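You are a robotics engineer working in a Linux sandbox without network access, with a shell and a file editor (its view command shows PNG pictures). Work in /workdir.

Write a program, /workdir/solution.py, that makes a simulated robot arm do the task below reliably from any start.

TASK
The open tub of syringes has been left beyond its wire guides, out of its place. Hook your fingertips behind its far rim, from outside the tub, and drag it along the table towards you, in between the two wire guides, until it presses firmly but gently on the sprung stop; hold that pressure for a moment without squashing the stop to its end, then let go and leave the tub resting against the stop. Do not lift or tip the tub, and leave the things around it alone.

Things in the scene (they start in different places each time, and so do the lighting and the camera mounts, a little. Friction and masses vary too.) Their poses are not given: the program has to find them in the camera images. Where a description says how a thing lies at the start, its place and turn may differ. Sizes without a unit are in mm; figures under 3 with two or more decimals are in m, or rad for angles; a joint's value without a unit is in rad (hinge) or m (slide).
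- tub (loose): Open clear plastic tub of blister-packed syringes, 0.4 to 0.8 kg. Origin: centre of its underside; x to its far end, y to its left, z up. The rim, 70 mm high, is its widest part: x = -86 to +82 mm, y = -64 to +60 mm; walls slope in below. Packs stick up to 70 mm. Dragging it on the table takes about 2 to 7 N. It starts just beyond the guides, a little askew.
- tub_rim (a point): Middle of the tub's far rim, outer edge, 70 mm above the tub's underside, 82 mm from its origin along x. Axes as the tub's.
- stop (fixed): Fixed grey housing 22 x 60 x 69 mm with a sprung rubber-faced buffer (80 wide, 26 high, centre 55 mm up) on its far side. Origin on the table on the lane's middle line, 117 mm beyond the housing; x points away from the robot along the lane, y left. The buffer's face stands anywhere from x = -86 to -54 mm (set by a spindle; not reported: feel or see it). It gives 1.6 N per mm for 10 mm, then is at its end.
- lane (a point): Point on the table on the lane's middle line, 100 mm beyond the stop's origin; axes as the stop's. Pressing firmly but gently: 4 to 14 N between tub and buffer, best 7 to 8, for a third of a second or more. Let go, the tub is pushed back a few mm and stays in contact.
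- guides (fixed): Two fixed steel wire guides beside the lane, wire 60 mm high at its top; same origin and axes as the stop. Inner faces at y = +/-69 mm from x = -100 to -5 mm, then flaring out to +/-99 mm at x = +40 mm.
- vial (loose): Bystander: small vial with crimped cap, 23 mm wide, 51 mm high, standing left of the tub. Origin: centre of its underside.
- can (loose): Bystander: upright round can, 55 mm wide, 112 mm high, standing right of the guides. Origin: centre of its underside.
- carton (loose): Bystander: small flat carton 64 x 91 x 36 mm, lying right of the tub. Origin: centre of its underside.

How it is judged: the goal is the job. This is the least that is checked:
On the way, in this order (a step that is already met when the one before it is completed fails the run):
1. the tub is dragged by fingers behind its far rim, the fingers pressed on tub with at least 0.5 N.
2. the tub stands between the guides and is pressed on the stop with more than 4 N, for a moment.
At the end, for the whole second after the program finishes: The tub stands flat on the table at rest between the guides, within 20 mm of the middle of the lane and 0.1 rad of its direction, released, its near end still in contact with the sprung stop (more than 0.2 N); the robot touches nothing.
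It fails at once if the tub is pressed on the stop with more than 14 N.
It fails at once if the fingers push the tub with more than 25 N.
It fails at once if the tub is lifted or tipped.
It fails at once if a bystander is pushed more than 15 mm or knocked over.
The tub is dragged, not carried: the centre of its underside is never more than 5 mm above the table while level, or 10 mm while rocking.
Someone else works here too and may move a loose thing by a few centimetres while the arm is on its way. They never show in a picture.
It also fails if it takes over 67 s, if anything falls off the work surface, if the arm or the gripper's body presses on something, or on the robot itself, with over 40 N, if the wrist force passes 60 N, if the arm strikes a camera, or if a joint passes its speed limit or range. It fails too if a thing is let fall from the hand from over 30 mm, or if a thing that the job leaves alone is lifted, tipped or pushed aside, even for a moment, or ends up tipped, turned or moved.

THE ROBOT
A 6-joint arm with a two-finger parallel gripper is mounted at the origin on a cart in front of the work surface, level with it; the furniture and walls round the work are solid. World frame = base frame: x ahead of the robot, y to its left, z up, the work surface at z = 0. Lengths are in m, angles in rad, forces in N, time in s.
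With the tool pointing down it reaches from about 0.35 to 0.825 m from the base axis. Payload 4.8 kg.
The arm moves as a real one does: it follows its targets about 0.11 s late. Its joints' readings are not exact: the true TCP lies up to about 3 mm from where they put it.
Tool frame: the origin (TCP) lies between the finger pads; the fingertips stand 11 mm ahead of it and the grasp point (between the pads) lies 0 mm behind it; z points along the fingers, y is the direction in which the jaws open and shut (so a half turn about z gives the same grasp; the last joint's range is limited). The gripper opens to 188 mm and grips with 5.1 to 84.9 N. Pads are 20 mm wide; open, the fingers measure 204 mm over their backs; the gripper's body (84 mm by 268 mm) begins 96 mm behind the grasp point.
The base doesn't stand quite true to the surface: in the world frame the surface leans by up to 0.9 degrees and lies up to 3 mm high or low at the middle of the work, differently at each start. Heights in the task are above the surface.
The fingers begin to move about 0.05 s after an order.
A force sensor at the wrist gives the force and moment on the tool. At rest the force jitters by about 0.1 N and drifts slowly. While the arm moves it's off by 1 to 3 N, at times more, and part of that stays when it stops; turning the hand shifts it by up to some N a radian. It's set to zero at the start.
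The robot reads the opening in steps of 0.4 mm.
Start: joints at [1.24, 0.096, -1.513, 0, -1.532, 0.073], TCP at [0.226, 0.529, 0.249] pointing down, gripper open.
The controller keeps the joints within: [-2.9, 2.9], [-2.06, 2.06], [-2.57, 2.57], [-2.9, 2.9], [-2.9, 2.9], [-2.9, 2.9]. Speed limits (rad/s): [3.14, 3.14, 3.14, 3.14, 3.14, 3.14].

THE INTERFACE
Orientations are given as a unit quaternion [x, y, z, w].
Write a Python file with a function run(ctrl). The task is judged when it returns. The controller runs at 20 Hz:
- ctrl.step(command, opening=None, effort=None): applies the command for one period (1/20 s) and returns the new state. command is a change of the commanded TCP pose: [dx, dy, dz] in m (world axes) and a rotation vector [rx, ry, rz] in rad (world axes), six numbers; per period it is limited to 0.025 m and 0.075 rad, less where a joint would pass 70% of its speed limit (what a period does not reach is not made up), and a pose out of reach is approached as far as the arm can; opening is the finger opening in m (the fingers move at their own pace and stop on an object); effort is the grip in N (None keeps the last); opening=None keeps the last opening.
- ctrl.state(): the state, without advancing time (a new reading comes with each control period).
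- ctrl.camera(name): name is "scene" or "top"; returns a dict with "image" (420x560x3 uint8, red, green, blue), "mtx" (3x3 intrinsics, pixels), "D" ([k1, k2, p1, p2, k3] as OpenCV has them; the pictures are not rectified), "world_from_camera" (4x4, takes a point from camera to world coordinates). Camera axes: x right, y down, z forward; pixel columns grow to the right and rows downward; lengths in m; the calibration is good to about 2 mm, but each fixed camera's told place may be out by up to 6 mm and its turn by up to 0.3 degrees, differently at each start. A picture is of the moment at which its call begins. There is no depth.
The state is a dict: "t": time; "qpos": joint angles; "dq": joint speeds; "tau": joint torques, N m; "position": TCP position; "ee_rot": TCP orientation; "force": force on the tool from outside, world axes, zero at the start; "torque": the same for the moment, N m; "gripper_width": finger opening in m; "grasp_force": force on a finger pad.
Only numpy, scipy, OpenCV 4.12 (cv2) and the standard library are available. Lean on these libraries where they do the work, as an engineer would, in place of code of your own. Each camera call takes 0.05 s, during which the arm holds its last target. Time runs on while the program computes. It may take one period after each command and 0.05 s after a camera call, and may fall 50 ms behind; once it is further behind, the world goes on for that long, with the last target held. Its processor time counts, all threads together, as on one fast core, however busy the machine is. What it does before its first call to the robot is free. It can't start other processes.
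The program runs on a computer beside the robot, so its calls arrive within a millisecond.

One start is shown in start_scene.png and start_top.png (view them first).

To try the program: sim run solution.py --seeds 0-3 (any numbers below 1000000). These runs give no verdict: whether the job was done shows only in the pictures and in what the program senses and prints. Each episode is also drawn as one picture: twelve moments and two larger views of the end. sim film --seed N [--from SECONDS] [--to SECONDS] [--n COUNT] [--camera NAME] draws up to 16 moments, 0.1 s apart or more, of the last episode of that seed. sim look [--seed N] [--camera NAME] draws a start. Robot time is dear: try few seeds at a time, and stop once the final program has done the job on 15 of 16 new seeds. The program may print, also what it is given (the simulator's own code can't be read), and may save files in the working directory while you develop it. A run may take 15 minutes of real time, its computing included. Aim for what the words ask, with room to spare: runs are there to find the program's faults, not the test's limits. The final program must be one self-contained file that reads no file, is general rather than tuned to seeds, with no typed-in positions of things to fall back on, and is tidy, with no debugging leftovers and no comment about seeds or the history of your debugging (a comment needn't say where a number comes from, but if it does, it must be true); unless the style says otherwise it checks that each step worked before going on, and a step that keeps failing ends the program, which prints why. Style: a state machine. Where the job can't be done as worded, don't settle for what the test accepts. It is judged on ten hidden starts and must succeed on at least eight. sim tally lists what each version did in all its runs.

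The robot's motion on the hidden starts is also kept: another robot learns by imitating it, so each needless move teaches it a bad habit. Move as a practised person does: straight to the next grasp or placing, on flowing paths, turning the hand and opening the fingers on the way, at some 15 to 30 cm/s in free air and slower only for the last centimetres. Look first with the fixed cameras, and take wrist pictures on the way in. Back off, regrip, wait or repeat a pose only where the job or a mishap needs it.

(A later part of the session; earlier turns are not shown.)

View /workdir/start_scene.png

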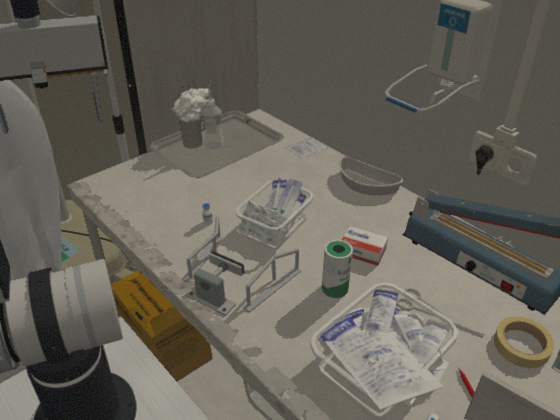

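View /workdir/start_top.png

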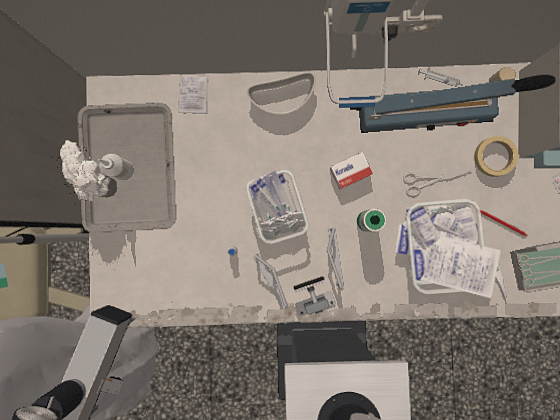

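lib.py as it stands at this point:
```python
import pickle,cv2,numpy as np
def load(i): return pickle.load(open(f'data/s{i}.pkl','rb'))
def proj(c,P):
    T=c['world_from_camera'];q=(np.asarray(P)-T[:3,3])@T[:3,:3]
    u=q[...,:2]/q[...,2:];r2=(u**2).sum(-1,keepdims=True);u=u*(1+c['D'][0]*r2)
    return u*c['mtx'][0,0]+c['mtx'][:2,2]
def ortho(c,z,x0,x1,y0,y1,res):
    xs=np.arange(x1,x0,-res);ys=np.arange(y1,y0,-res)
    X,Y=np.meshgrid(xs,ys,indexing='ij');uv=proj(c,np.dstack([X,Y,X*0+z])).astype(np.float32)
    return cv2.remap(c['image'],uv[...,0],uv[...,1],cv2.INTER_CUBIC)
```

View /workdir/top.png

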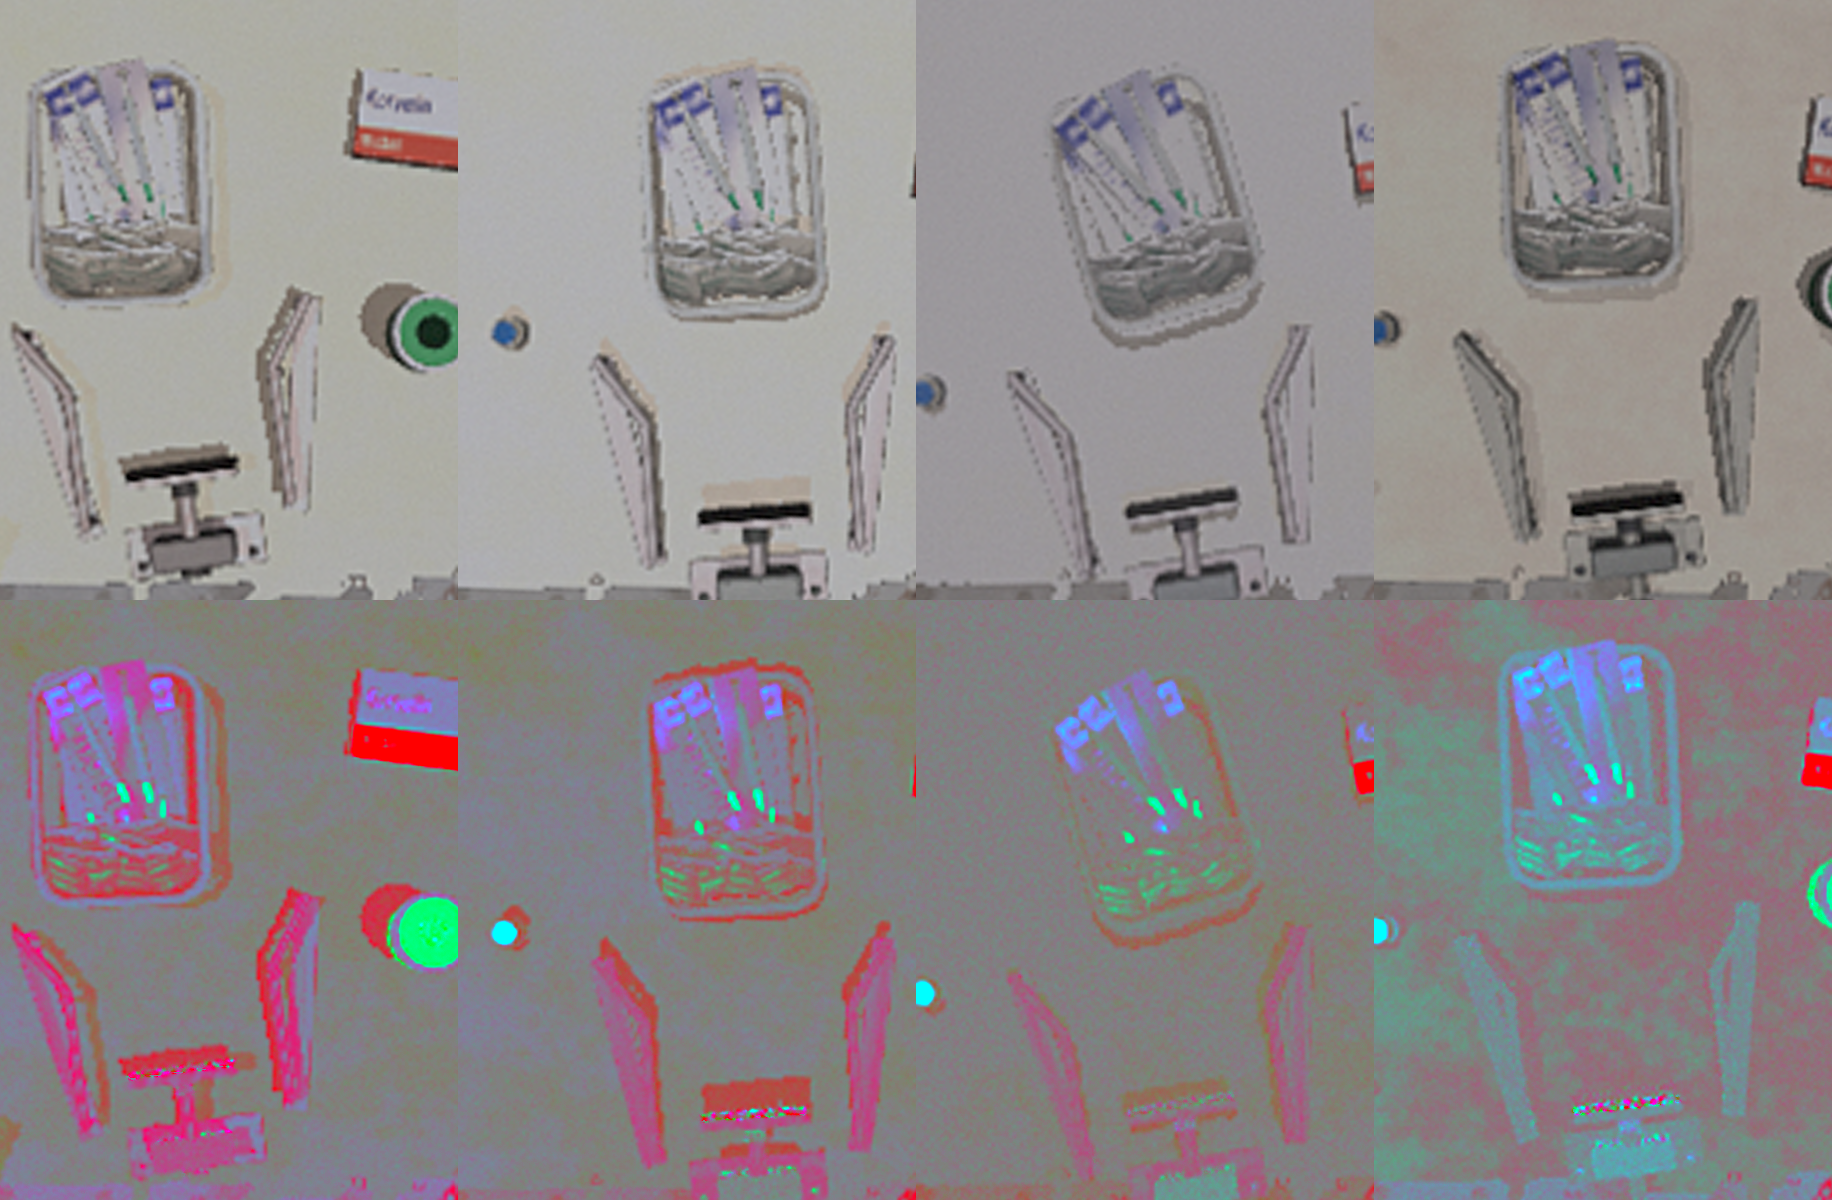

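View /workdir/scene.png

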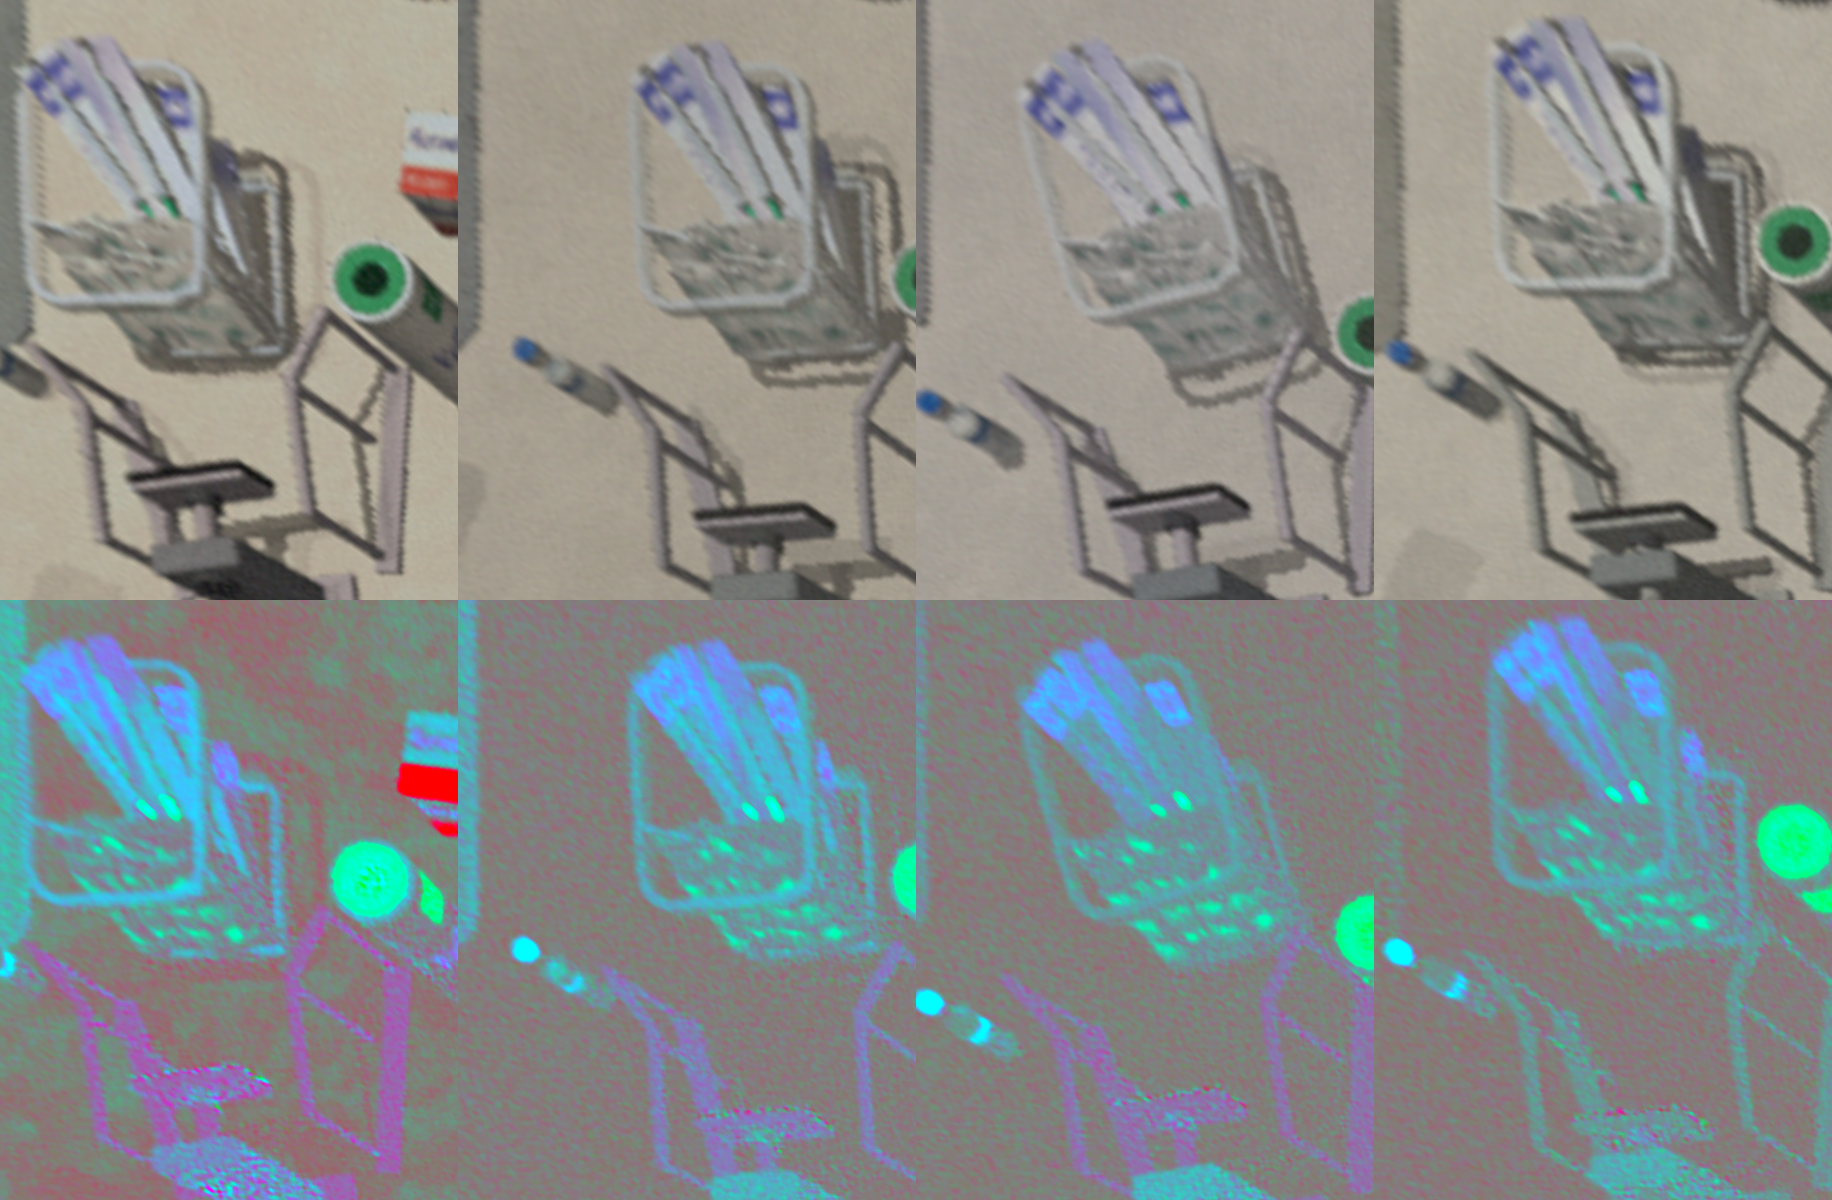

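```bash
cd /workdir; cat > perc.py <<'E'
import cv2, numpy as np
from scipy.optimize import minimize
cv2.setNumThreads(1)
RIM_HALF=np.array([.084,.062]); RIM_Z=.069; RIM_CORNER=.022; RIM_W=.006
def rot(a):
    c,s=np.cos(a),np.sin(a); return np.array([[c,-s],[s,c]])
def place(pose,pts):
    out=np.array(pts,float); out[...,:2]=out[...,:2]@rot(pose[2]).T+pose[:2]; return out
def project(cam,P):
    T=cam['world_from_camera'];q=(np.asarray(P)-T[:3,3])@T[:3,:3]
    u=q[...,:2]/q[...,2:];r2=(u**2).sum(-1,keepdims=True);u=u*(1+cam['D'][0]*r2)
    return (u*cam['mtx'][0,0]+cam['mtx'][:2,2]).astype(np.float32)
def sample(img,uv):
    return cv2.remap(img,uv,None,cv2.INTER_LINEAR,borderMode=cv2.BORDER_REPLICATE)
def plan(cam,img,pose,half,z,res):
    xs=np.arange(-half[0],half[0]+res/2,res);ys=np.arange(-half[1],half[1]+res/2,res)
    X,Y=np.meshgrid(xs,ys,indexing='ij')
    return sample(img,project(cam,place(pose,np.dstack([X,Y,X*0+z]))))
def rim_line(step=.004):
    h=RIM_HALF-RIM_W/2;r=RIM_CORNER;P=[]
    for k,s in enumerate([(1,1),(-1,1),(-1,-1),(1,-1)]):
        for a in np.linspace(0,np.pi/2,7)+k*np.pi/2:
            P.append((h-r)*s+r*np.array([np.cos(a),np.sin(a)]))
    P.append(P[0]);P=np.array(P)
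    return along(np.c_[P,np.full(len(P),RIM_Z)],step)
def along(P,step=.004):
    P=np.array(P,float)
    s=np.r_[0,np.cumsum(np.linalg.norm(np.diff(P,axis=0),axis=1))];t=np.arange(step/2,s[-1],step)
    return np.stack([np.interp(t,s,c) for c in P.T],1)
def ridge(f,s1=.7,s2=2.):
    return cv2.GaussianBlur(f,(0,0),s1)-cv2.GaussianBlur(f,(0,0),s2)
def maps(cam):
    l=np.log(cam['image'].astype(np.float32)+8)
    return l[...,1], l[...,1]-l[...,0], l[...,2]-(l[...,0]+l[...,1])/2
def search(cam,img,model,guess,reach,yaws,res=.003):
    z=model[:,2].mean();m=int(np.abs(model[:,:2]).max()*1.42/res)+1
    half=np.round(np.array(reach)/res)*res+m*res
    pl=plan(cam,img,np.r_[guess[:2],0],half,z,res);best=(-9,)
    for a in yaws:
        t=np.zeros((2*m+1,)*2,np.float32);ij=np.round(model[:,:2]@rot(a).T/res).astype(int)+m
        np.add.at(t,tuple(ij.T),1/len(ij))
        r=cv2.matchTemplate(pl,t,cv2.TM_CCORR);_,v,_,(j,i)=cv2.minMaxLoc(r)
        if v>best[0]: best=(v,np.r_[guess[:2]-half+np.array([i+m,j+m])*res,a])
    return best
def refine(cam,img,model,pose):
    sc=np.array([.003,.003,.03])
    f=lambda p:-sample(img,project(cam,place(pose+p*sc,model))[None]).mean()
    r=minimize(f,np.zeros(3),method='Nelder-Mead',options=dict(initial_simplex=np.vstack([np.zeros(3),np.eye(3)]),xatol=.05,fatol=1e-3))
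    return -r.fun,pose+r.x*sc
def rim_map(cam):
    L,G,B=maps(cam)
    return (np.tanh(ridge(L)/.05)+np.tanh(ridge(G)/.012))/2
E
cat > t1.py <<'E'
from perc import *; from lib import load; import time,pickle
np.set_printoptions(precision=4,suppress=True)
M=rim_line();A={'top':[],'scene':[]};res={}
for i in range(12):
    d=load(i);o=[]
    for n in A:
        t=time.time();im=rim_map(d[n]);v,p=search(d[n],im,M,np.array([.56,.2]),(.12,.15),np.arange(-.4,.7,.05));v2,p=refine(d[n],im,M,p)
        o+=[round(v,2),round(float(v2),2),p,round(time.time()-t,3)];res[i,n]=p
        A[n].append(plan(d[n],d[n]['image'],p,(.11,.09),RIM_Z,.00025)[::-1,::-1])
    print(i,*o,o[2]-o[6])
o=np.hstack([np.mean(A[n],0) for n in A])*1.3
cv2.imwrite('a.png',np.clip(o,0,255)[...,::-1].astype(np.uint8))
E
python3 t1.py
```

View /workdir/a.png

```text
0 0.77 0.85 [0.5938 0.2379 0.3482] 0.018 0.42 0.43 [0.6026 0.2332 0.3374] 0.015 [-0.0088  0.0046  0.0109]
1 0.5 0.58 [ 0.567   0.2379 -0.1225] 0.014 0.31 0.34 [ 0.5721  0.2474 -0.143 ] 0.014 [-0.0051 -0.0095  0.0205]
2 0.71 0.79 [ 0.59    0.241  -0.0498] 0.014 0.36 0.38 [ 0.5845  0.249  -0.0385] 0.013 [ 0.0054 -0.008  -0.0112]
3 0.58 0.68 [0.5974 0.1336 0.234 ] 0.014 0.44 0.48 [0.5957 0.1382 0.2475] 0.013 [ 0.0017 -0.0046 -0.0135]
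4 0.37 0.46 [0.5897 0.3068 0.0367] 0.014 0.59 0.65 [0.5911 0.3102 0.043 ] 0.014 [-0.0014 -0.0033 -0.0064]
5 0.4 0.49 [0.5843 0.1988 0.0538] 0.014 0.53 0.59 [0.5887 0.2046 0.0508] 0.013 [-0.0044 -0.0057  0.003 ]
6 0.29 0.35 [0.5809 0.2249 0.2978] 0.014 0.45 0.5 [0.5888 0.2391 0.2898] 0.014 [-0.008  -0.0142  0.0079]
7 0.57 0.67 [0.6029 0.2399 0.0458] 0.013 0.5 0.55 [0.6024 0.2435 0.0398] 0.014 [ 0.0005 -0.0036  0.006 ]
8 0.44 0.55 [0.5676 0.2626 0.1254] 0.014 0.54 0.61 [0.5634 0.2711 0.126 ] 0.013 [ 0.0042 -0.0085 -0.0005]
9 0.57 0.63 [0.6013 0.2667 0.1989] 0.014 0.66 0.7 [0.6089 0.2704 0.206 ] 0.014 [-0.0076 -0.0037 -0.0071]
10 0.71 0.81 [0.5652 0.135  0.0306] 0.014 0.34 0.34 [0.5751 0.143  0.0103] 0.014 [-0.0098 -0.008   0.0202]
11 0.74 0.8 [0.575  0.1879 0.0588] 0.014 0.35 0.38 [0.5734 0.1843 0.0759] 0.013 [ 0.0015  0.0035 -0.017 ]
```

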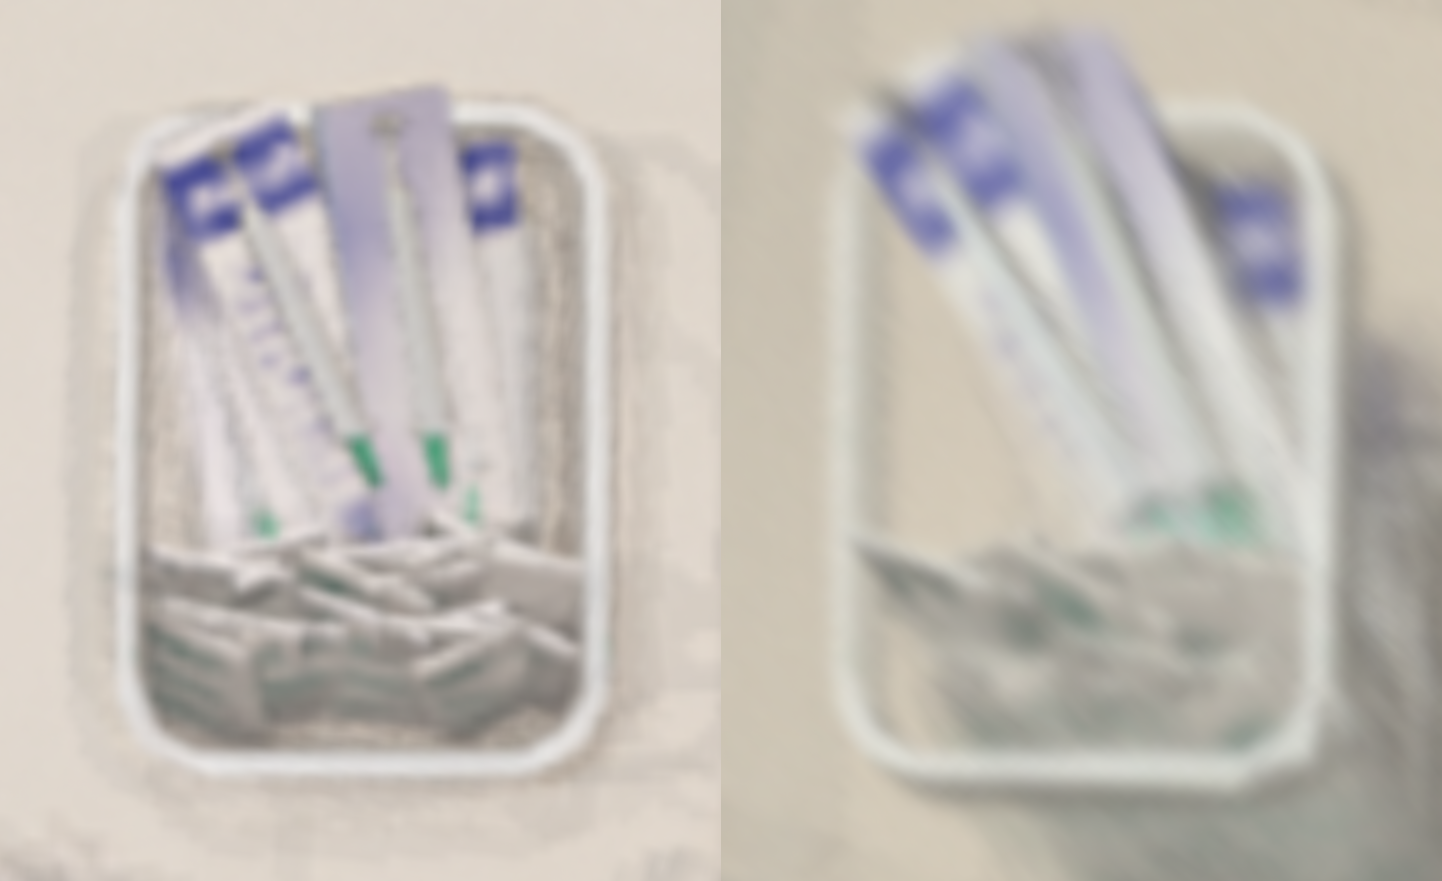

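```bash
cd /workdir; cat > t2.py <<'E'
from perc import *; from lib import load; import time,pickle
np.set_printoptions(precision=4,suppress=True,linewidth=200)
W=np.array([[-.1,.072,.057],[-.005,.072,.057],[.04,.102,.057]])
wire=np.vstack([along(W*[1,s,1]) for s in(1,-1)])
posts=np.vstack([along([p*[1,s,.15],p*[1,s,.9]]) for p in W for s in (1,-1)])
bar=along([[0,-.038,.068],[0,.038,.068]],.002)
A={'top':[],'scene':[]};V=[]
for i in range(12):
    d=load(i);c=d['scene']
    L,G,B=maps(c);im=np.tanh(-ridge(L)/.08)
    v,p=search(c,im,wire,np.array([.5,.15]),(.15,.3),np.arange(-.5,.7,.04));v2,p=refine(c,im,np.vstack([wire,posts]),p)
    o=[round(v,2),round(float(v2),2),p]
    for n in A:
        c=d[n];L,G,B=maps(c);im=-ridge(L,.6,2.5)
        g=place(p,[[-.073,0]])[0]
        v,b=search(c,im,bar,g,(.035,.025),[p[2]],.0015);v,b=refine(c,im,bar,b)
        o+=[round(float(v),2),np.r_[(b[:2]-p[:2])@rot(p[2]),b[2]-p[2]]]
        q=p.copy()
        if n=='top': q[:2]+=b[:2]
        else: q[:2]=p[:2]; qt[:2]-=b[:2]; A['top'].append(plan(d['top'],d['top']['image'],qt,(.15,.13),.057,.0003)[::-1,::-1])
        qt=q
    A['scene'].append(plan(c,c['image'],p,(.15,.13),.057,.0003)[::-1,::-1])
    print(i,*o)
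    im=cv2.resize(c['image'],None,fx=4,fy=4,interpolation=cv2.INTER_CUBIC)
    for u in project(c,place(p,np.vstack([wire,posts]))):cv2.circle(im,tuple(((u+.5)*4).astype(int)),1,(255,0,0),-1)
    u=(project(c,np.r_[p[:2],0])*4).astype(int);V.append(im[u[1]-220:u[1]+140,u[0]-280:u[0]+200])
o=np.hstack([np.mean(A[n],0) for n in A])*1.3
cv2.imwrite('a.png',np.clip(o,0,255)[...,::-1].astype(np.uint8))
cv2.imwrite('b.png',np.vstack([np.hstack(V[i:i+4]) for i in (0,4,8)])[...,::-1])
E
python3 t2.py
```

View /workdir/a.png

View /workdir/b.png

```text
0 0.58 0.63 [0.4542 0.197  0.3218] 0.81 [-0.0576  0.0112  0.0186] 0.47 [-0.0545  0.0015  0.0021]
1 0.58 0.59 [0.4203 0.2174 0.0506] 0.68 [-0.0652 -0.0014  0.0165] 0.36 [-0.0673  0.0011 -0.0096]
2 0.78 0.67 [0.441  0.2249 0.0697] 0.89 [-0.068  -0.0013  0.0163] 0.54 [-0.0778 -0.0011 -0.0065]
3 0.77 0.72 [0.4435 0.1106 0.2201] 0.63 [-0.0542  0.0029  0.0253] 0.49 [-0.0614  0.0005 -0.0045]
4 0.71 0.73 [0.4547 0.2673 0.1339] 0.87 [-0.0639  0.0053  0.003 ] 0.5 [-0.0652  0.001  -0.0157]
5 0.7 0.7 [0.4341 0.1878 0.066 ] 0.82 [-0.0724 -0.0005  0.0073] 0.4 [-0.0723  0.0001  0.0074]
6 0.57 0.25 [0.3948 0.1771 0.1481] 0.27 [-0.0723  0.0204  0.0159] 0.18 [-0.0374  0.0231  0.0214]
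7 0.69 0.73 [0.4474 0.2201 0.1084] 0.71 [-0.0809  0.0027  0.0333] 0.4 [-0.0868  0.0005 -0.0065]
8 0.59 0.67 [0.4283 0.2296 0.2741] 0.9 [-0.0522 -0.0033  0.0109] 0.49 [-0.0588  0.0018  0.0005]
9 0.75 0.7 [0.4738 0.2258 0.2747] 0.82 [-0.092   0.0044 -0.0107] 0.37 [-0.0865  0.0016  0.016 ]
10 0.67 0.45 [0.4045 0.0756 0.0654] 0.43 [-0.0499  0.0277  0.0391] 0.35 [-0.0433  0.0318  0.0144]
11 0.73 0.61 [0.4179 0.165  0.0464] 0.82 [-0.0731  0.0098  0.0038] 0.55 [-0.077   0.0002  0.0146]
```

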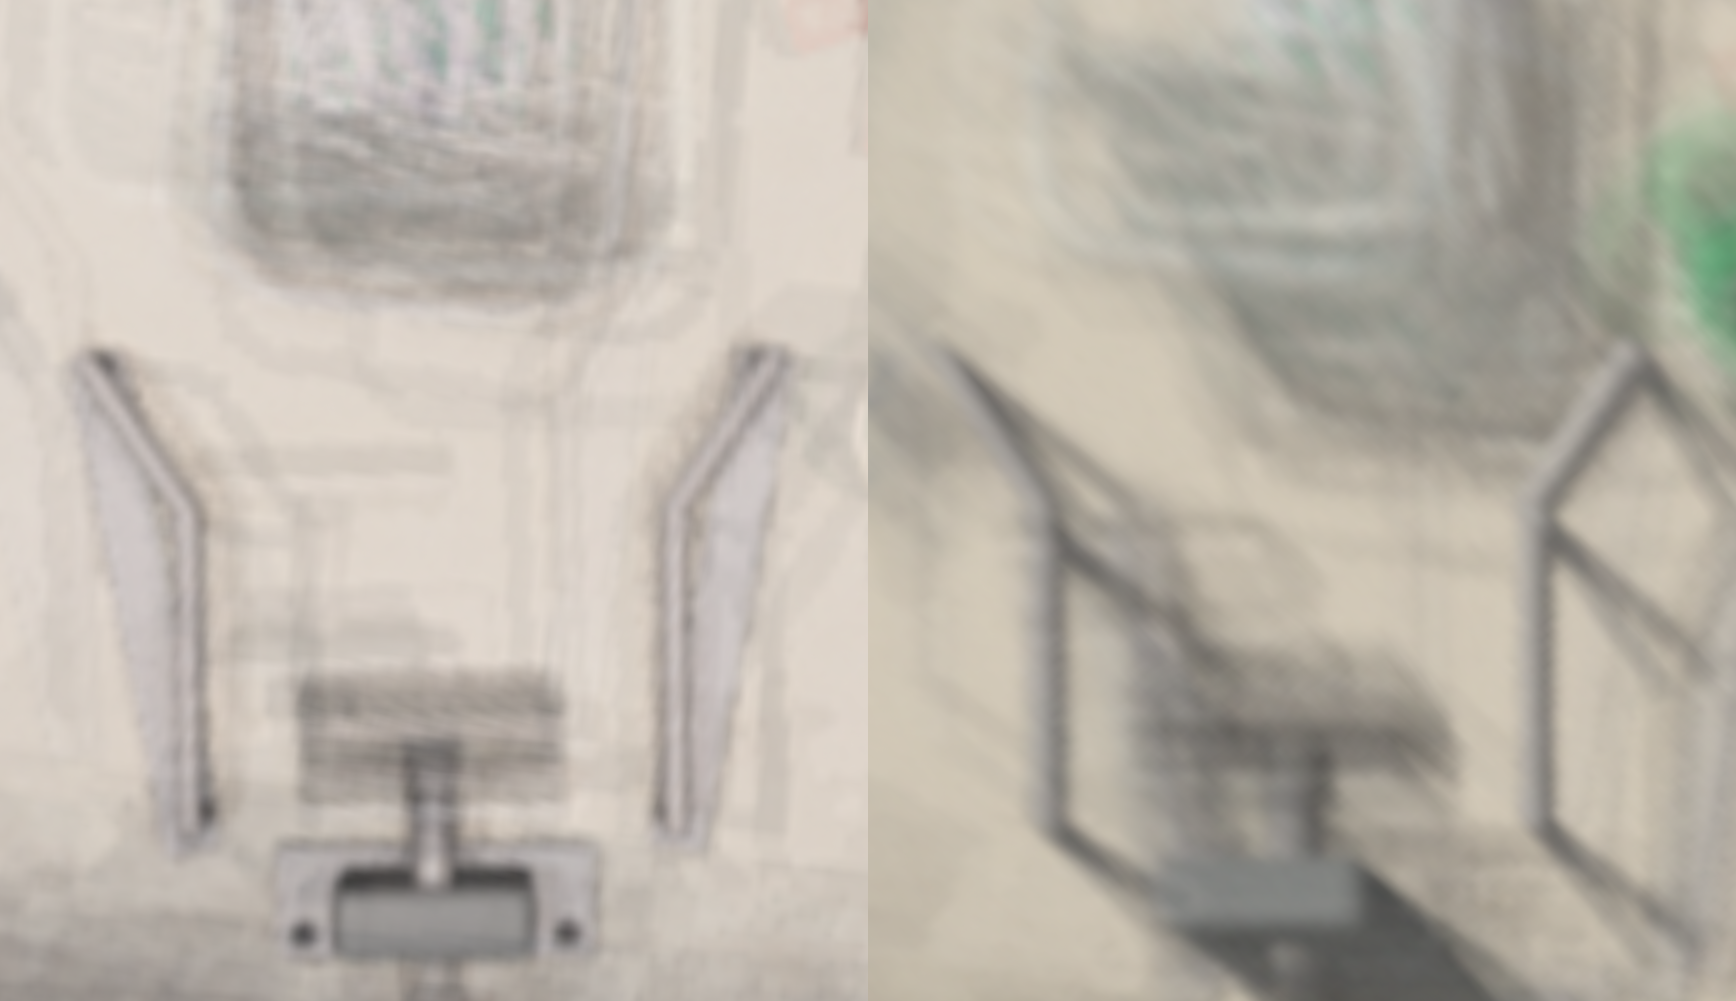

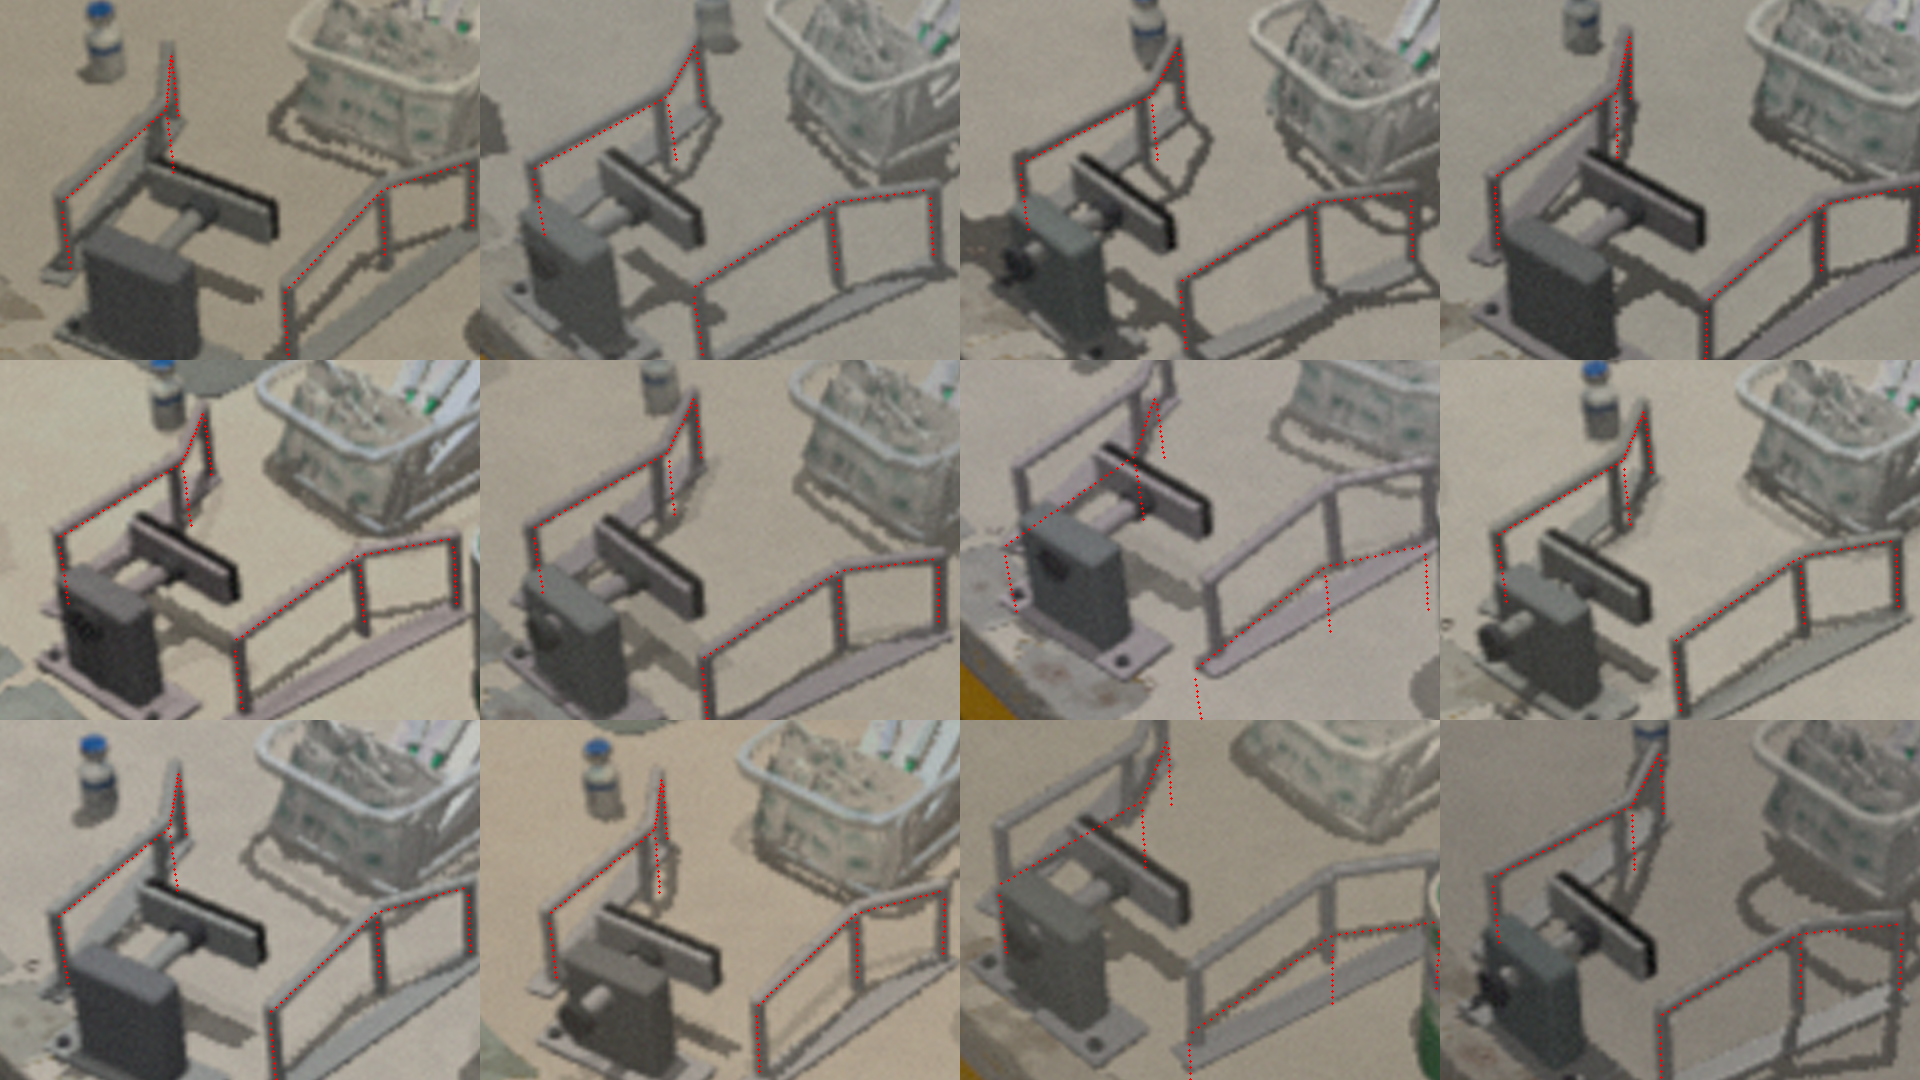

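```bash
cd /workdir; cat > solution.py <<'E'
"""Drag the tub of syringes between its wire guides and press it on the sprung stop.

A state machine: LOOK, REACH, HOOK, DRAG, PRESS, RELEASE, WITHDRAW, CHECK.
A planar pose is (x, y, yaw). The tub's frame is at the middle of its rim.
"""
import cv2
import numpy as np
from scipy.interpolate import CubicSpline, make_interp_spline, BSpline
from scipy.optimize import minimize
from scipy.spatial.transform import Rotation

cv2.setNumThreads(1)

DT = 0.05
ARM_LAG = 0.11

# Shapes (m).
RIM_HALF = np.array([0.084, 0.062])
RIM_Z, RIM_WIDTH, RIM_CORNER = 0.069, 0.006, 0.022
LABELS = np.array([[0.061, 0.039, 0.072], [0.069, 0.021, 0.076], [0.064, -0.033, 0.056]])
WIRE = np.array([[-0.100, 0.072, 0.057], [-0.005, 0.072, 0.057], [0.040, 0.102, 0.057]])
THROAT_X = -0.005
BUFFER_HALF, BUFFER_TOP, RUBBER_HALF = 0.038, 0.068, 0.003
BUFFER_X = -0.073
SPRING = 1600.0
FINGER_HALF = 0.010

# The hand.
OPENING = 0.050
HOOK_Z, CLEAR_Z = 0.058, 0.125
STANDOFF = 0.022
AIR_SPEED, HOOK_SPEED, DRAG_SPEED, CREEP_SPEED = 0.28, 0.03, 0.07, 0.012
PRESS_FORCE = 7.5
PIVOT = 0.050


class Failure(Exception):
    """A step that cannot be completed."""


# ---------------------------------------------------------------- geometry

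def rot(angle):
    c, s = np.cos(angle), np.sin(angle)
    return np.array([[c, -s], [s, c]])


def heading(pose):
    return rot(pose[2])[:, 0]


def compose(frame, pose):
    """A pose given in `frame`, in world coordinates."""
    return np.r_[frame[:2] + rot(frame[2]) @ pose[:2], frame[2] + pose[2]]


def relative(frame, pose):
    """A world pose, in the coordinates of `frame`."""
    return np.r_[(pose[:2] - frame[:2]) @ rot(frame[2]), pose[2] - frame[2]]


def place(pose, points):
    """3-D model points moved to a planar pose."""
    out = np.array(points, float)
    out[..., :2] = out[..., :2] @ rot(pose[2]).T + pose[:2]
    return out


def arc_length(points):
    return np.r_[0, np.cumsum(np.linalg.norm(np.diff(points, axis=0), axis=1))]


def interpolate(s, knots, values):
    return np.stack([np.interp(s, knots, column) for column in values.T], -1)


def dotted(corners, spacing=0.004):
    """Evenly spaced points along a polyline."""
    corners = np.array(corners, float)
    s = arc_length(corners)
    return interpolate(np.arange(spacing / 2, s[-1], spacing), s, corners)


def rim_outline():
    inner = RIM_HALF - RIM_WIDTH / 2 - RIM_CORNER
    corners = [np.r_[inner * signs + RIM_CORNER * rot(a + k * np.pi / 2)[:, 0], RIM_Z]
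               for k, signs in enumerate([(1, 1), (-1, 1), (-1, -1), (1, -1)])
               for a in np.linspace(0, np.pi / 2, 7)]
    return dotted(corners + corners[:1])


RIM_MODEL = rim_outline()
GUIDE_MODEL = np.vstack(
    [dotted(WIRE * [1, side, 1]) for side in (1, -1)]
    + [dotted([p * [1, side, 0.15], p * [1, side, 0.9]]) for p in WIRE for side in (1, -1)])
BUFFER_MODEL = dotted([[0, -BUFFER_HALF, BUFFER_TOP], [0, BUFFER_HALF, BUFFER_TOP]], 0.002)


# ---------------------------------------------------------------- vision

def ridges(channel, fine=0.7, coarse=2.0):
    """Positive on thin bright features, negative on thin dark ones."""
    return cv2.GaussianBlur(channel, (0, 0), fine) - cv2.GaussianBlur(channel, (0, 0), coarse)


class View:
    """One picture. A model is a list of (evidence image, 3-D points, weight)."""

    def __init__(self, shot):
        self.shot = shot
        self.red, self.green, self.blue = cv2.split(cv2.log(shot["image"].astype(np.float32) + 8))

    def tub_model(self):
        """The rim is brighter or greener than the table; the packs have blue labels."""
        rim = np.tanh(ridges(self.green) / 0.05) + np.tanh(ridges(self.green - self.red) / 0.012)
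        labels = np.tanh(ridges(self.blue - self.green, 1.5, 5.0) / 0.12)
        return [(rim, RIM_MODEL, 0.5), (labels, LABELS, 0.3)]

    def guide_model(self):
        return [(np.tanh(-ridges(self.green) / 0.08), GUIDE_MODEL, 1.0)]

    def buffer_model(self):
        return [(-ridges(self.green, 0.6, 2.5), BUFFER_MODEL, 1.0)]

    def sample(self, image, points):
        """Values of the image at a 2-D array of world points."""
        frame, mtx = self.shot["world_from_camera"], self.shot["mtx"]
        local = (points - frame[:3, 3]) @ frame[:3, :3]
        x, y = local[..., 0] / local[..., 2], local[..., 1] / local[..., 2]
        k1, k2, p1, p2, k3 = self.shot["D"]
        r2 = x * x + y * y
        radial = 1 + r2 * (k1 + r2 * (k2 + r2 * k3))
        u = mtx[0, 0] * (x * radial + 2 * p1 * x * y + p2 * (r2 + 2 * x * x)) + mtx[0, 2]
        v = mtx[1, 1] * (y * radial + 2 * p2 * x * y + p1 * (r2 + 2 * y * y)) + mtx[1, 2]
        return cv2.remap(image, u.astype(np.float32), v.astype(np.float32), cv2.INTER_LINEAR)

    def search(self, model, guess, reach, cell=0.003):
        """Best pose on a grid within `reach` (x, y, yaw) of the guess, matched in plan view."""
        margin = int(max(np.hypot(*points[:, :2].T).max() for _, points, _ in model) / cell) + 8
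        nx, ny = np.ceil(np.array(reach[:2]) / cell).astype(int)
        grid = np.mgrid[-nx - margin:nx + margin + 1, -ny - margin:ny + margin + 1] * cell
        eye = self.shot["world_from_camera"][:3, 3]
        sight = np.r_[(guess[:2] - eye[:2]) @ rot(guess[2]), RIM_Z - eye[2]]
        ground = place(guess, np.dstack([*grid, np.full_like(grid[0], RIM_Z)]))
        plans = [self.sample(image, ground) for image, _, _ in model]
        best_score, best = -np.inf, guess
        for turn in np.linspace(-reach[2], reach[2], 2 * int(reach[2] / 0.05) + 1):
            total = 0
            for plan, (_, points, weight) in zip(plans, model):
                flat = place(np.array([0, 0, turn]), points)
                flat += np.outer((RIM_Z - flat[:, 2]) / sight[2], sight)
                cells = np.clip(np.round(flat[:, :2] / cell).astype(int), -margin, margin) + margin
                template = np.zeros((2 * margin + 1,) * 2, np.float32)
                np.add.at(template, tuple(cells.T), weight / len(cells))
                total = total + cv2.matchTemplate(plan, template, cv2.TM_CCORR)
            _, score, _, (j, i) = cv2.minMaxLoc(total)
            if score > best_score:
                best_score = score
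                best = compose(guess, np.array([(i - nx) * cell, (j - ny) * cell, turn]))
        return best

    def find(self, model, guess, reach):
        """Pose of the model near the guess, and how well it fits."""
        start = self.search(model, guess, reach)
        scale = np.array([0.003, 0.003, 0.03])

        def misfit(change):
            pose = start + change * scale
            return -sum(weight * self.sample(image, place(pose, points)[None]).mean()
                        for image, points, weight in model)

        fit = minimize(misfit, np.zeros(3), method="Nelder-Mead", options={
            "initial_simplex": np.vstack([np.zeros(3), np.eye(3)]), "xatol": 0.05, "fatol": 1e-3})
        return start + fit.x * scale, -fit.fun


WORKSPACE, WORKSPACE_REACH = np.array([0.58, 0.0, 0.0]), (0.2, 0.45, 0.7)


def survey(top, scene):
    """Tub pose, lane pose with its origin on the buffer's face, and more."""
    tub, q1 = top.find(top.tub_model(), WORKSPACE, WORKSPACE_REACH)
    tub_scene, q2 = scene.find(scene.tub_model(), tub, (0.025, 0.025, 0.1))
    shift = np.r_[tub_scene[:2] - tub[:2], 0]
    buffer, q3 = top.find(top.buffer_model(), compose(tub, np.array([-0.22, 0, 0])), (0.07, 0.12, 0.45))
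    guides, q4 = scene.find(scene.guide_model(), compose(buffer + shift, np.array([-BUFFER_X, 0, 0])), (0.027, 0.012, 0.06))
    buffer[2] = guides[2]
    seen = relative(guides - shift, buffer)
    lane = compose(buffer, np.array([-seen[0], 0, 0]))
    common = 0.35 * shift
    return dict(tub=tub + common, lane=lane + common, face=seen[0] + RUBBER_HALF,
                scene_bias=tub_scene - tub - common, q=np.array([q1, q2, q3, q4]), seen=seen)


# ---------------------------------------------------------------- planning

def plan_drag(tub, end_x, steps=24):
    """Tub poses (lane frame) that bring it onto the middle line at end_x.

    Pushed from behind, the tub steers like a cart whose axle lies PIVOT ahead of its middle,
    and can drift sideways a little. Turn and drift are chosen by linear least squares.
    """
    axle = compose(tub, np.array([-PIVOT, 0, 0]))
    x = np.linspace(axle[0], end_x - PIVOT, steps + 1)
    ds = x[0] - x[1]
    # Each quantity is a matrix acting on [1, turn rates, drifts].
    one, rate, drift = np.split(np.eye(1 + 2 * steps), [1, 1 + steps])
    before = np.tri(steps + 1, steps, -1) * ds
    yaw = tub[2] * one + before @ rate
    y = axle[1] * one - before @ ((yaw[1:] + yaw[:-1]) / 2 + drift)
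    shoulder = RIM_HALF[0] - RIM_CORNER - PIVOT
    inside = x - shoulder < THROAT_X
    at_throat = y + (THROAT_X - x)[:, None] * yaw
    rows = np.vstack([rate / 8, np.diff(rate, axis=0, prepend=0, append=0) / 8, drift / 0.07,
                      (y - shoulder * yaw)[inside] / 0.006, at_throat[inside] / 0.006,
                      y[-1:] / 0.0007, yaw[-1:] / 0.002])
    solution = np.r_[1, np.linalg.lstsq(rows[:, 1:], -rows[:, 0], rcond=None)[0]]
    return np.array([compose(p, np.array([PIVOT, 0, 0])) for p in np.c_[x, y @ solution, yaw @ solution]])


def timed(path, limits, first, last, accel):
    """Times for the path's points (x, y, z, yaw) under speed limits and an acceleration limit."""
    ds = np.diff(arc_length(path * [1, 1, 1, 0.05]))
    v = np.broadcast_to(limits, len(path)).astype(float)
    v[0], v[-1] = first, last
    for i in range(len(ds)):
        v[i + 1] = min(v[i + 1], np.sqrt(v[i] ** 2 + 2 * accel * ds[i]))
    for i in reversed(range(len(ds))):
        v[i] = min(v[i], np.sqrt(v[i + 1] ** 2 + 2 * accel * ds[i]))
    return np.r_[0, np.cumsum(2 * ds / (v[1:] + v[:-1]))]


def curve(controls, count=120):
    """A smooth path from the first to the last control point."""
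    degree = min(3, len(controls) - 1)
    knots = np.r_[[0] * degree, np.linspace(0, 1, len(controls) - degree + 1), [1] * degree]
    return BSpline(knots, np.array(controls), degree)(np.linspace(0, 1, count))


def behind(tub, gap, z):
    """Hand pose (x, y, z, yaw) with the fingers `gap` behind the tub's far rim."""
    x, y, yaw = compose(tub, np.array([RIM_HALF[0] + FINGER_HALF + gap, 0, 0]))
    return np.array([x, y, z, yaw])


# ---------------------------------------------------------------- the arm

class Arm:
    """Keeps the commanded hand pose (x, y, z, yaw), with the fingers pointing down."""

    def __init__(self, ctrl):
        self.ctrl = ctrl
        self.state = ctrl.state()
        self.attitude = Rotation.from_quat(self.state["ee_rot"])
        self.target = self.pose

    @property
    def pose(self):
        ahead = Rotation.from_quat(self.state["ee_rot"]).apply([1, 0, 0])
        return np.r_[self.state["position"], np.arctan2(ahead[1], ahead[0])]

    @property
    def time(self):
        return self.ctrl.state()["t"]

    def go(self, target):
        move = target[:3] - self.target[:3]
        move *= min(1, 0.024 / max(np.linalg.norm(move), 1e-9))
        yaw = self.target[3] + np.clip(target[3] - self.target[3], -0.07, 0.07)
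        attitude = Rotation.from_euler("xz", [np.pi, yaw])
        turn = (attitude * self.attitude.inv()).as_rotvec()
        self.state = self.ctrl.step(np.r_[move, turn], opening=OPENING)
        self.attitude, self.target = attitude, np.r_[self.target[:3] + move, yaw]

    def follow(self, path, times):
        start = self.time
        while True:
            t = self.time - start + DT
            self.go(interpolate(t, times, path))
            yield t
            if t >= times[-1]:
                return


def run(ctrl):
    np.set_printoptions(precision=4, suppress=True, linewidth=200)
    arm = Arm(ctrl)
    mark = getattr(ctrl, "mark", lambda s: None)
    w = survey(View(ctrl.camera("top")), View(ctrl.camera("scene")))
    print(w, ctrl.state()["t"])
    tub, lane = w["tub"], w["lane"]

    def see(guess):
        v = View(ctrl.camera("scene"))
        p, q = v.find(v.tub_model(), guess + w["scene_bias"], (0.05, 0.05, 0.3))
        p = p - w["scene_bias"]
        h = arm.pose
        print("t %.2f" % arm.state["t"], "tub in lane", relative(lane, p), "q %.2f" % q, "hand in tub", relative(p, h[[0, 1, 3]]), "z %.3f" % h[2])
        return p

    mark("reach")
    over = behind(tub, STANDOFF, CLEAR_Z + 0.02)
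    path = curve([arm.target, (arm.target + over) / 2 + [0, 0, 0.01, 0], over, behind(tub, STANDOFF, CLEAR_Z - 0.03), behind(tub, STANDOFF, HOOK_Z), behind(tub, STANDOFF - 0.008, HOOK_Z)])
    times = timed(path, np.interp(path[:, 2], [HOOK_Z, CLEAR_Z + 0.04], [0.05, AIR_SPEED]), 0, HOOK_SPEED, 0.6)
    for i, t in enumerate(arm.follow(path, times)):
        if i % 12 == 11:
            see(tub)
    mark("hook")
    for i in range(12):
        arm.go(arm.target - np.r_[heading(tub), 0, 0] * HOOK_SPEED * DT)
    mark("drag")
    here = compose(arm.target[[0, 1, 3]], np.array([-RIM_HALF[0] - FINGER_HALF, 0, 0]))
    poses = plan_drag(relative(lane, here), w["face"] + RIM_HALF[0] + 0.016)
    print(poses[::4])
    path = np.array([behind(compose(lane, p), 0, HOOK_Z) for p in poses])
    times = timed(path, DRAG_SPEED, HOOK_SPEED, CREEP_SPEED, 0.2)
    for i, t in enumerate(arm.follow(path, times)):
        if i % 10 == 9:
            tub = see(tub)
    mark("press")
    d = np.r_[heading(lane), 0, 0]
    fs = []
    for i in range(60):
        arm.go(arm.target - d * CREEP_SPEED * DT)
        fs.append(arm.state["force"] @ d[:3])
        if i > 8 and fs[-1] - np.median(fs[4:9]) > 5:
            break
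    mark("hold")
    for i in range(14):
        arm.go(arm.target)
    tub = see(tub)
    mark("release")
    for i in range(20):
        arm.go(arm.target + d * CREEP_SPEED * DT)
    tub = see(tub)
    mark("away")
    path = curve([arm.target, arm.target + d * 0.012, arm.target + d * 0.015 + [0, 0, 0.08, 0]])
    for t in arm.follow(path, timed(path, AIR_SPEED, CREEP_SPEED, 0, 0.5)):
        pass
    tub = see(tub)
E
cat > mkdev.sh <<'E'
cat solution.py > dev.py
cat >> dev.py <<'X'

_run = run
def run(ctrl):
    import pickle, time
    class W:
        log=[]; shots=[]; marks=[]
        def state(s): return ctrl.state()
        def mark(s,n): s.marks.append((ctrl.state()['t'],n))
        def step(s,c,**k):
            r=ctrl.step(c,**k); s.log.append(dict(r,cmd=np.array(c))); return r
        def camera(s,n):
            st=ctrl.state(); r=ctrl.camera(n); s.shots.append((st,n,r)); s.log.append(dict(ctrl.state(),cmd=np.zeros(6))); return r
    w=W(); s0=ctrl.state()
    try: _run(w)
    finally: pickle.dump(dict(s0=s0,log=w.log,shots=w.shots,marks=w.marks),open('data/r_%d.pkl'%(time.time()*1000),'wb'))
X
E
cat > t3.py <<'E'
from solution import *; from lib import load; import time
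np.set_printoptions(precision=3,suppress=True,linewidth=200)
for i in range(12):
    d=load(i);t=time.time();w=survey(View(d['top']),View(d['scene']));t=time.time()-t
    r=relative(w['lane'],w['tub']);P=plan_drag(r,w['face']+.084+.012)
    H=np.array([behind(p,0,0) for p in P])
    print(i,'%.2f'%t,w['q'],w['seen'],w['lane'],r,'yaw',P[::4,2],'handy',H[::4,1])
E
python3 t3.py
```

```text
0 0.10 [1.094 0.693 0.813 0.632] [-0.051  0.004  0.   ] [0.447 0.204 0.321] [ 0.152 -0.016  0.034] yaw [ 0.034 -0.104 -0.207 -0.246 -0.219 -0.128 -0.   ] handy [-0.013 -0.032 -0.043 -0.045 -0.036 -0.02  -0.   ]
1 0.09 [0.823 0.56  0.676 0.59 ] [-0.059  0.008  0.   ] [0.416 0.219 0.051] [ 0.154  0.014 -0.175] yaw [-0.175  0.061  0.245  0.328  0.307  0.184  0.   ] handy [-0.002  0.033  0.055  0.061  0.051  0.029  0.   ]
2 0.09 [1.036 0.63  0.886 0.673] [-0.072  0.007  0.   ] [0.444 0.227 0.07 ] [ 0.145  0.007 -0.119] yaw [-0.119  0.023  0.135  0.186  0.175  0.102  0.   ] handy [-0.004  0.017  0.031  0.035  0.029  0.016  0.   ]
3 0.09 [0.922 0.735 0.634 0.719] [-0.055  0.008  0.   ] [0.443 0.115 0.219] [ 0.155 -0.014  0.017] yaw [ 0.017 -0.087 -0.165 -0.194 -0.172 -0.1   -0.   ] handy [-0.012 -0.026 -0.035 -0.035 -0.029 -0.016 -0.   ]
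4 0.09 [0.681 0.89  0.871 0.732] [-0.062  0.008  0.   ] [0.453 0.273 0.133] [ 0.141  0.016 -0.091] yaw [-0.091  0.096  0.24   0.298  0.272  0.16   0.   ] handy [0.008 0.034 0.051 0.054 0.045 0.025 0.   ]
5 0.09 [0.724 0.829 0.816 0.699] [-0.068  0.005  0.   ] [0.431 0.189 0.067] [ 0.156  0.001 -0.01 ] yaw [-0.01   0.007  0.019  0.025  0.023  0.013  0.   ] handy [0.001 0.003 0.004 0.005 0.004 0.002 0.   ]
6 0.09 [0.559 0.749 0.511 0.677] [-0.059  0.005  0.   ] [0.429 0.219 0.157] [ 0.154 -0.014  0.141] yaw [ 0.141 -0.061 -0.219 -0.288 -0.268 -0.16  -0.   ] handy [-0.    -0.03  -0.049 -0.054 -0.045 -0.025 -0.   ]
7 0.09 [0.908 0.799 0.711 0.73 ] [-0.08   0.007  0.   ] [0.447 0.224 0.109] [ 0.157 -0.    -0.064] yaw [-0.064 -0.012  0.03   0.051  0.05   0.029  0.   ] handy [-0.006  0.002  0.008  0.01   0.009  0.005  0.   ]
8 0.09 [0.783 0.866 0.899 0.674] [-0.054  0.006  0.   ] [0.429 0.23  0.274] [ 0.141 -0.003 -0.146] yaw [-0.146 -0.04   0.048  0.094  0.099  0.063  0.   ] handy [-0.016  0.     0.013  0.018  0.017  0.01   0.   ]
9 0.09 [0.848 0.953 0.817 0.705] [-0.084  0.006  0.   ] [0.467 0.229 0.274] [ 0.142  0.    -0.074] yaw [-0.074 -0.009  0.044  0.068  0.065  0.035  0.   ] handy [-0.007  0.004  0.011  0.013  0.011  0.005  0.   ]
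10 0.09 [1.039 0.57  0.429 0.545] [-0.065  0.004  0.   ] [0.421 0.109 0.094] [ 0.15   0.016 -0.059] yaw [-0.059  0.088  0.199  0.243  0.219  0.128  0.   ] handy [0.01  0.031 0.043 0.045 0.037 0.02  0.   ]
11 0.09 [1.04  0.635 0.821 0.613] [-0.075  0.006  0.   ] [0.419 0.173 0.047] [0.156 0.006 0.022] yaw [0.022 0.039 0.05  0.051 0.042 0.023 0.   ] handy [0.008 0.01  0.01  0.009 0.007 0.004 0.   ]
```

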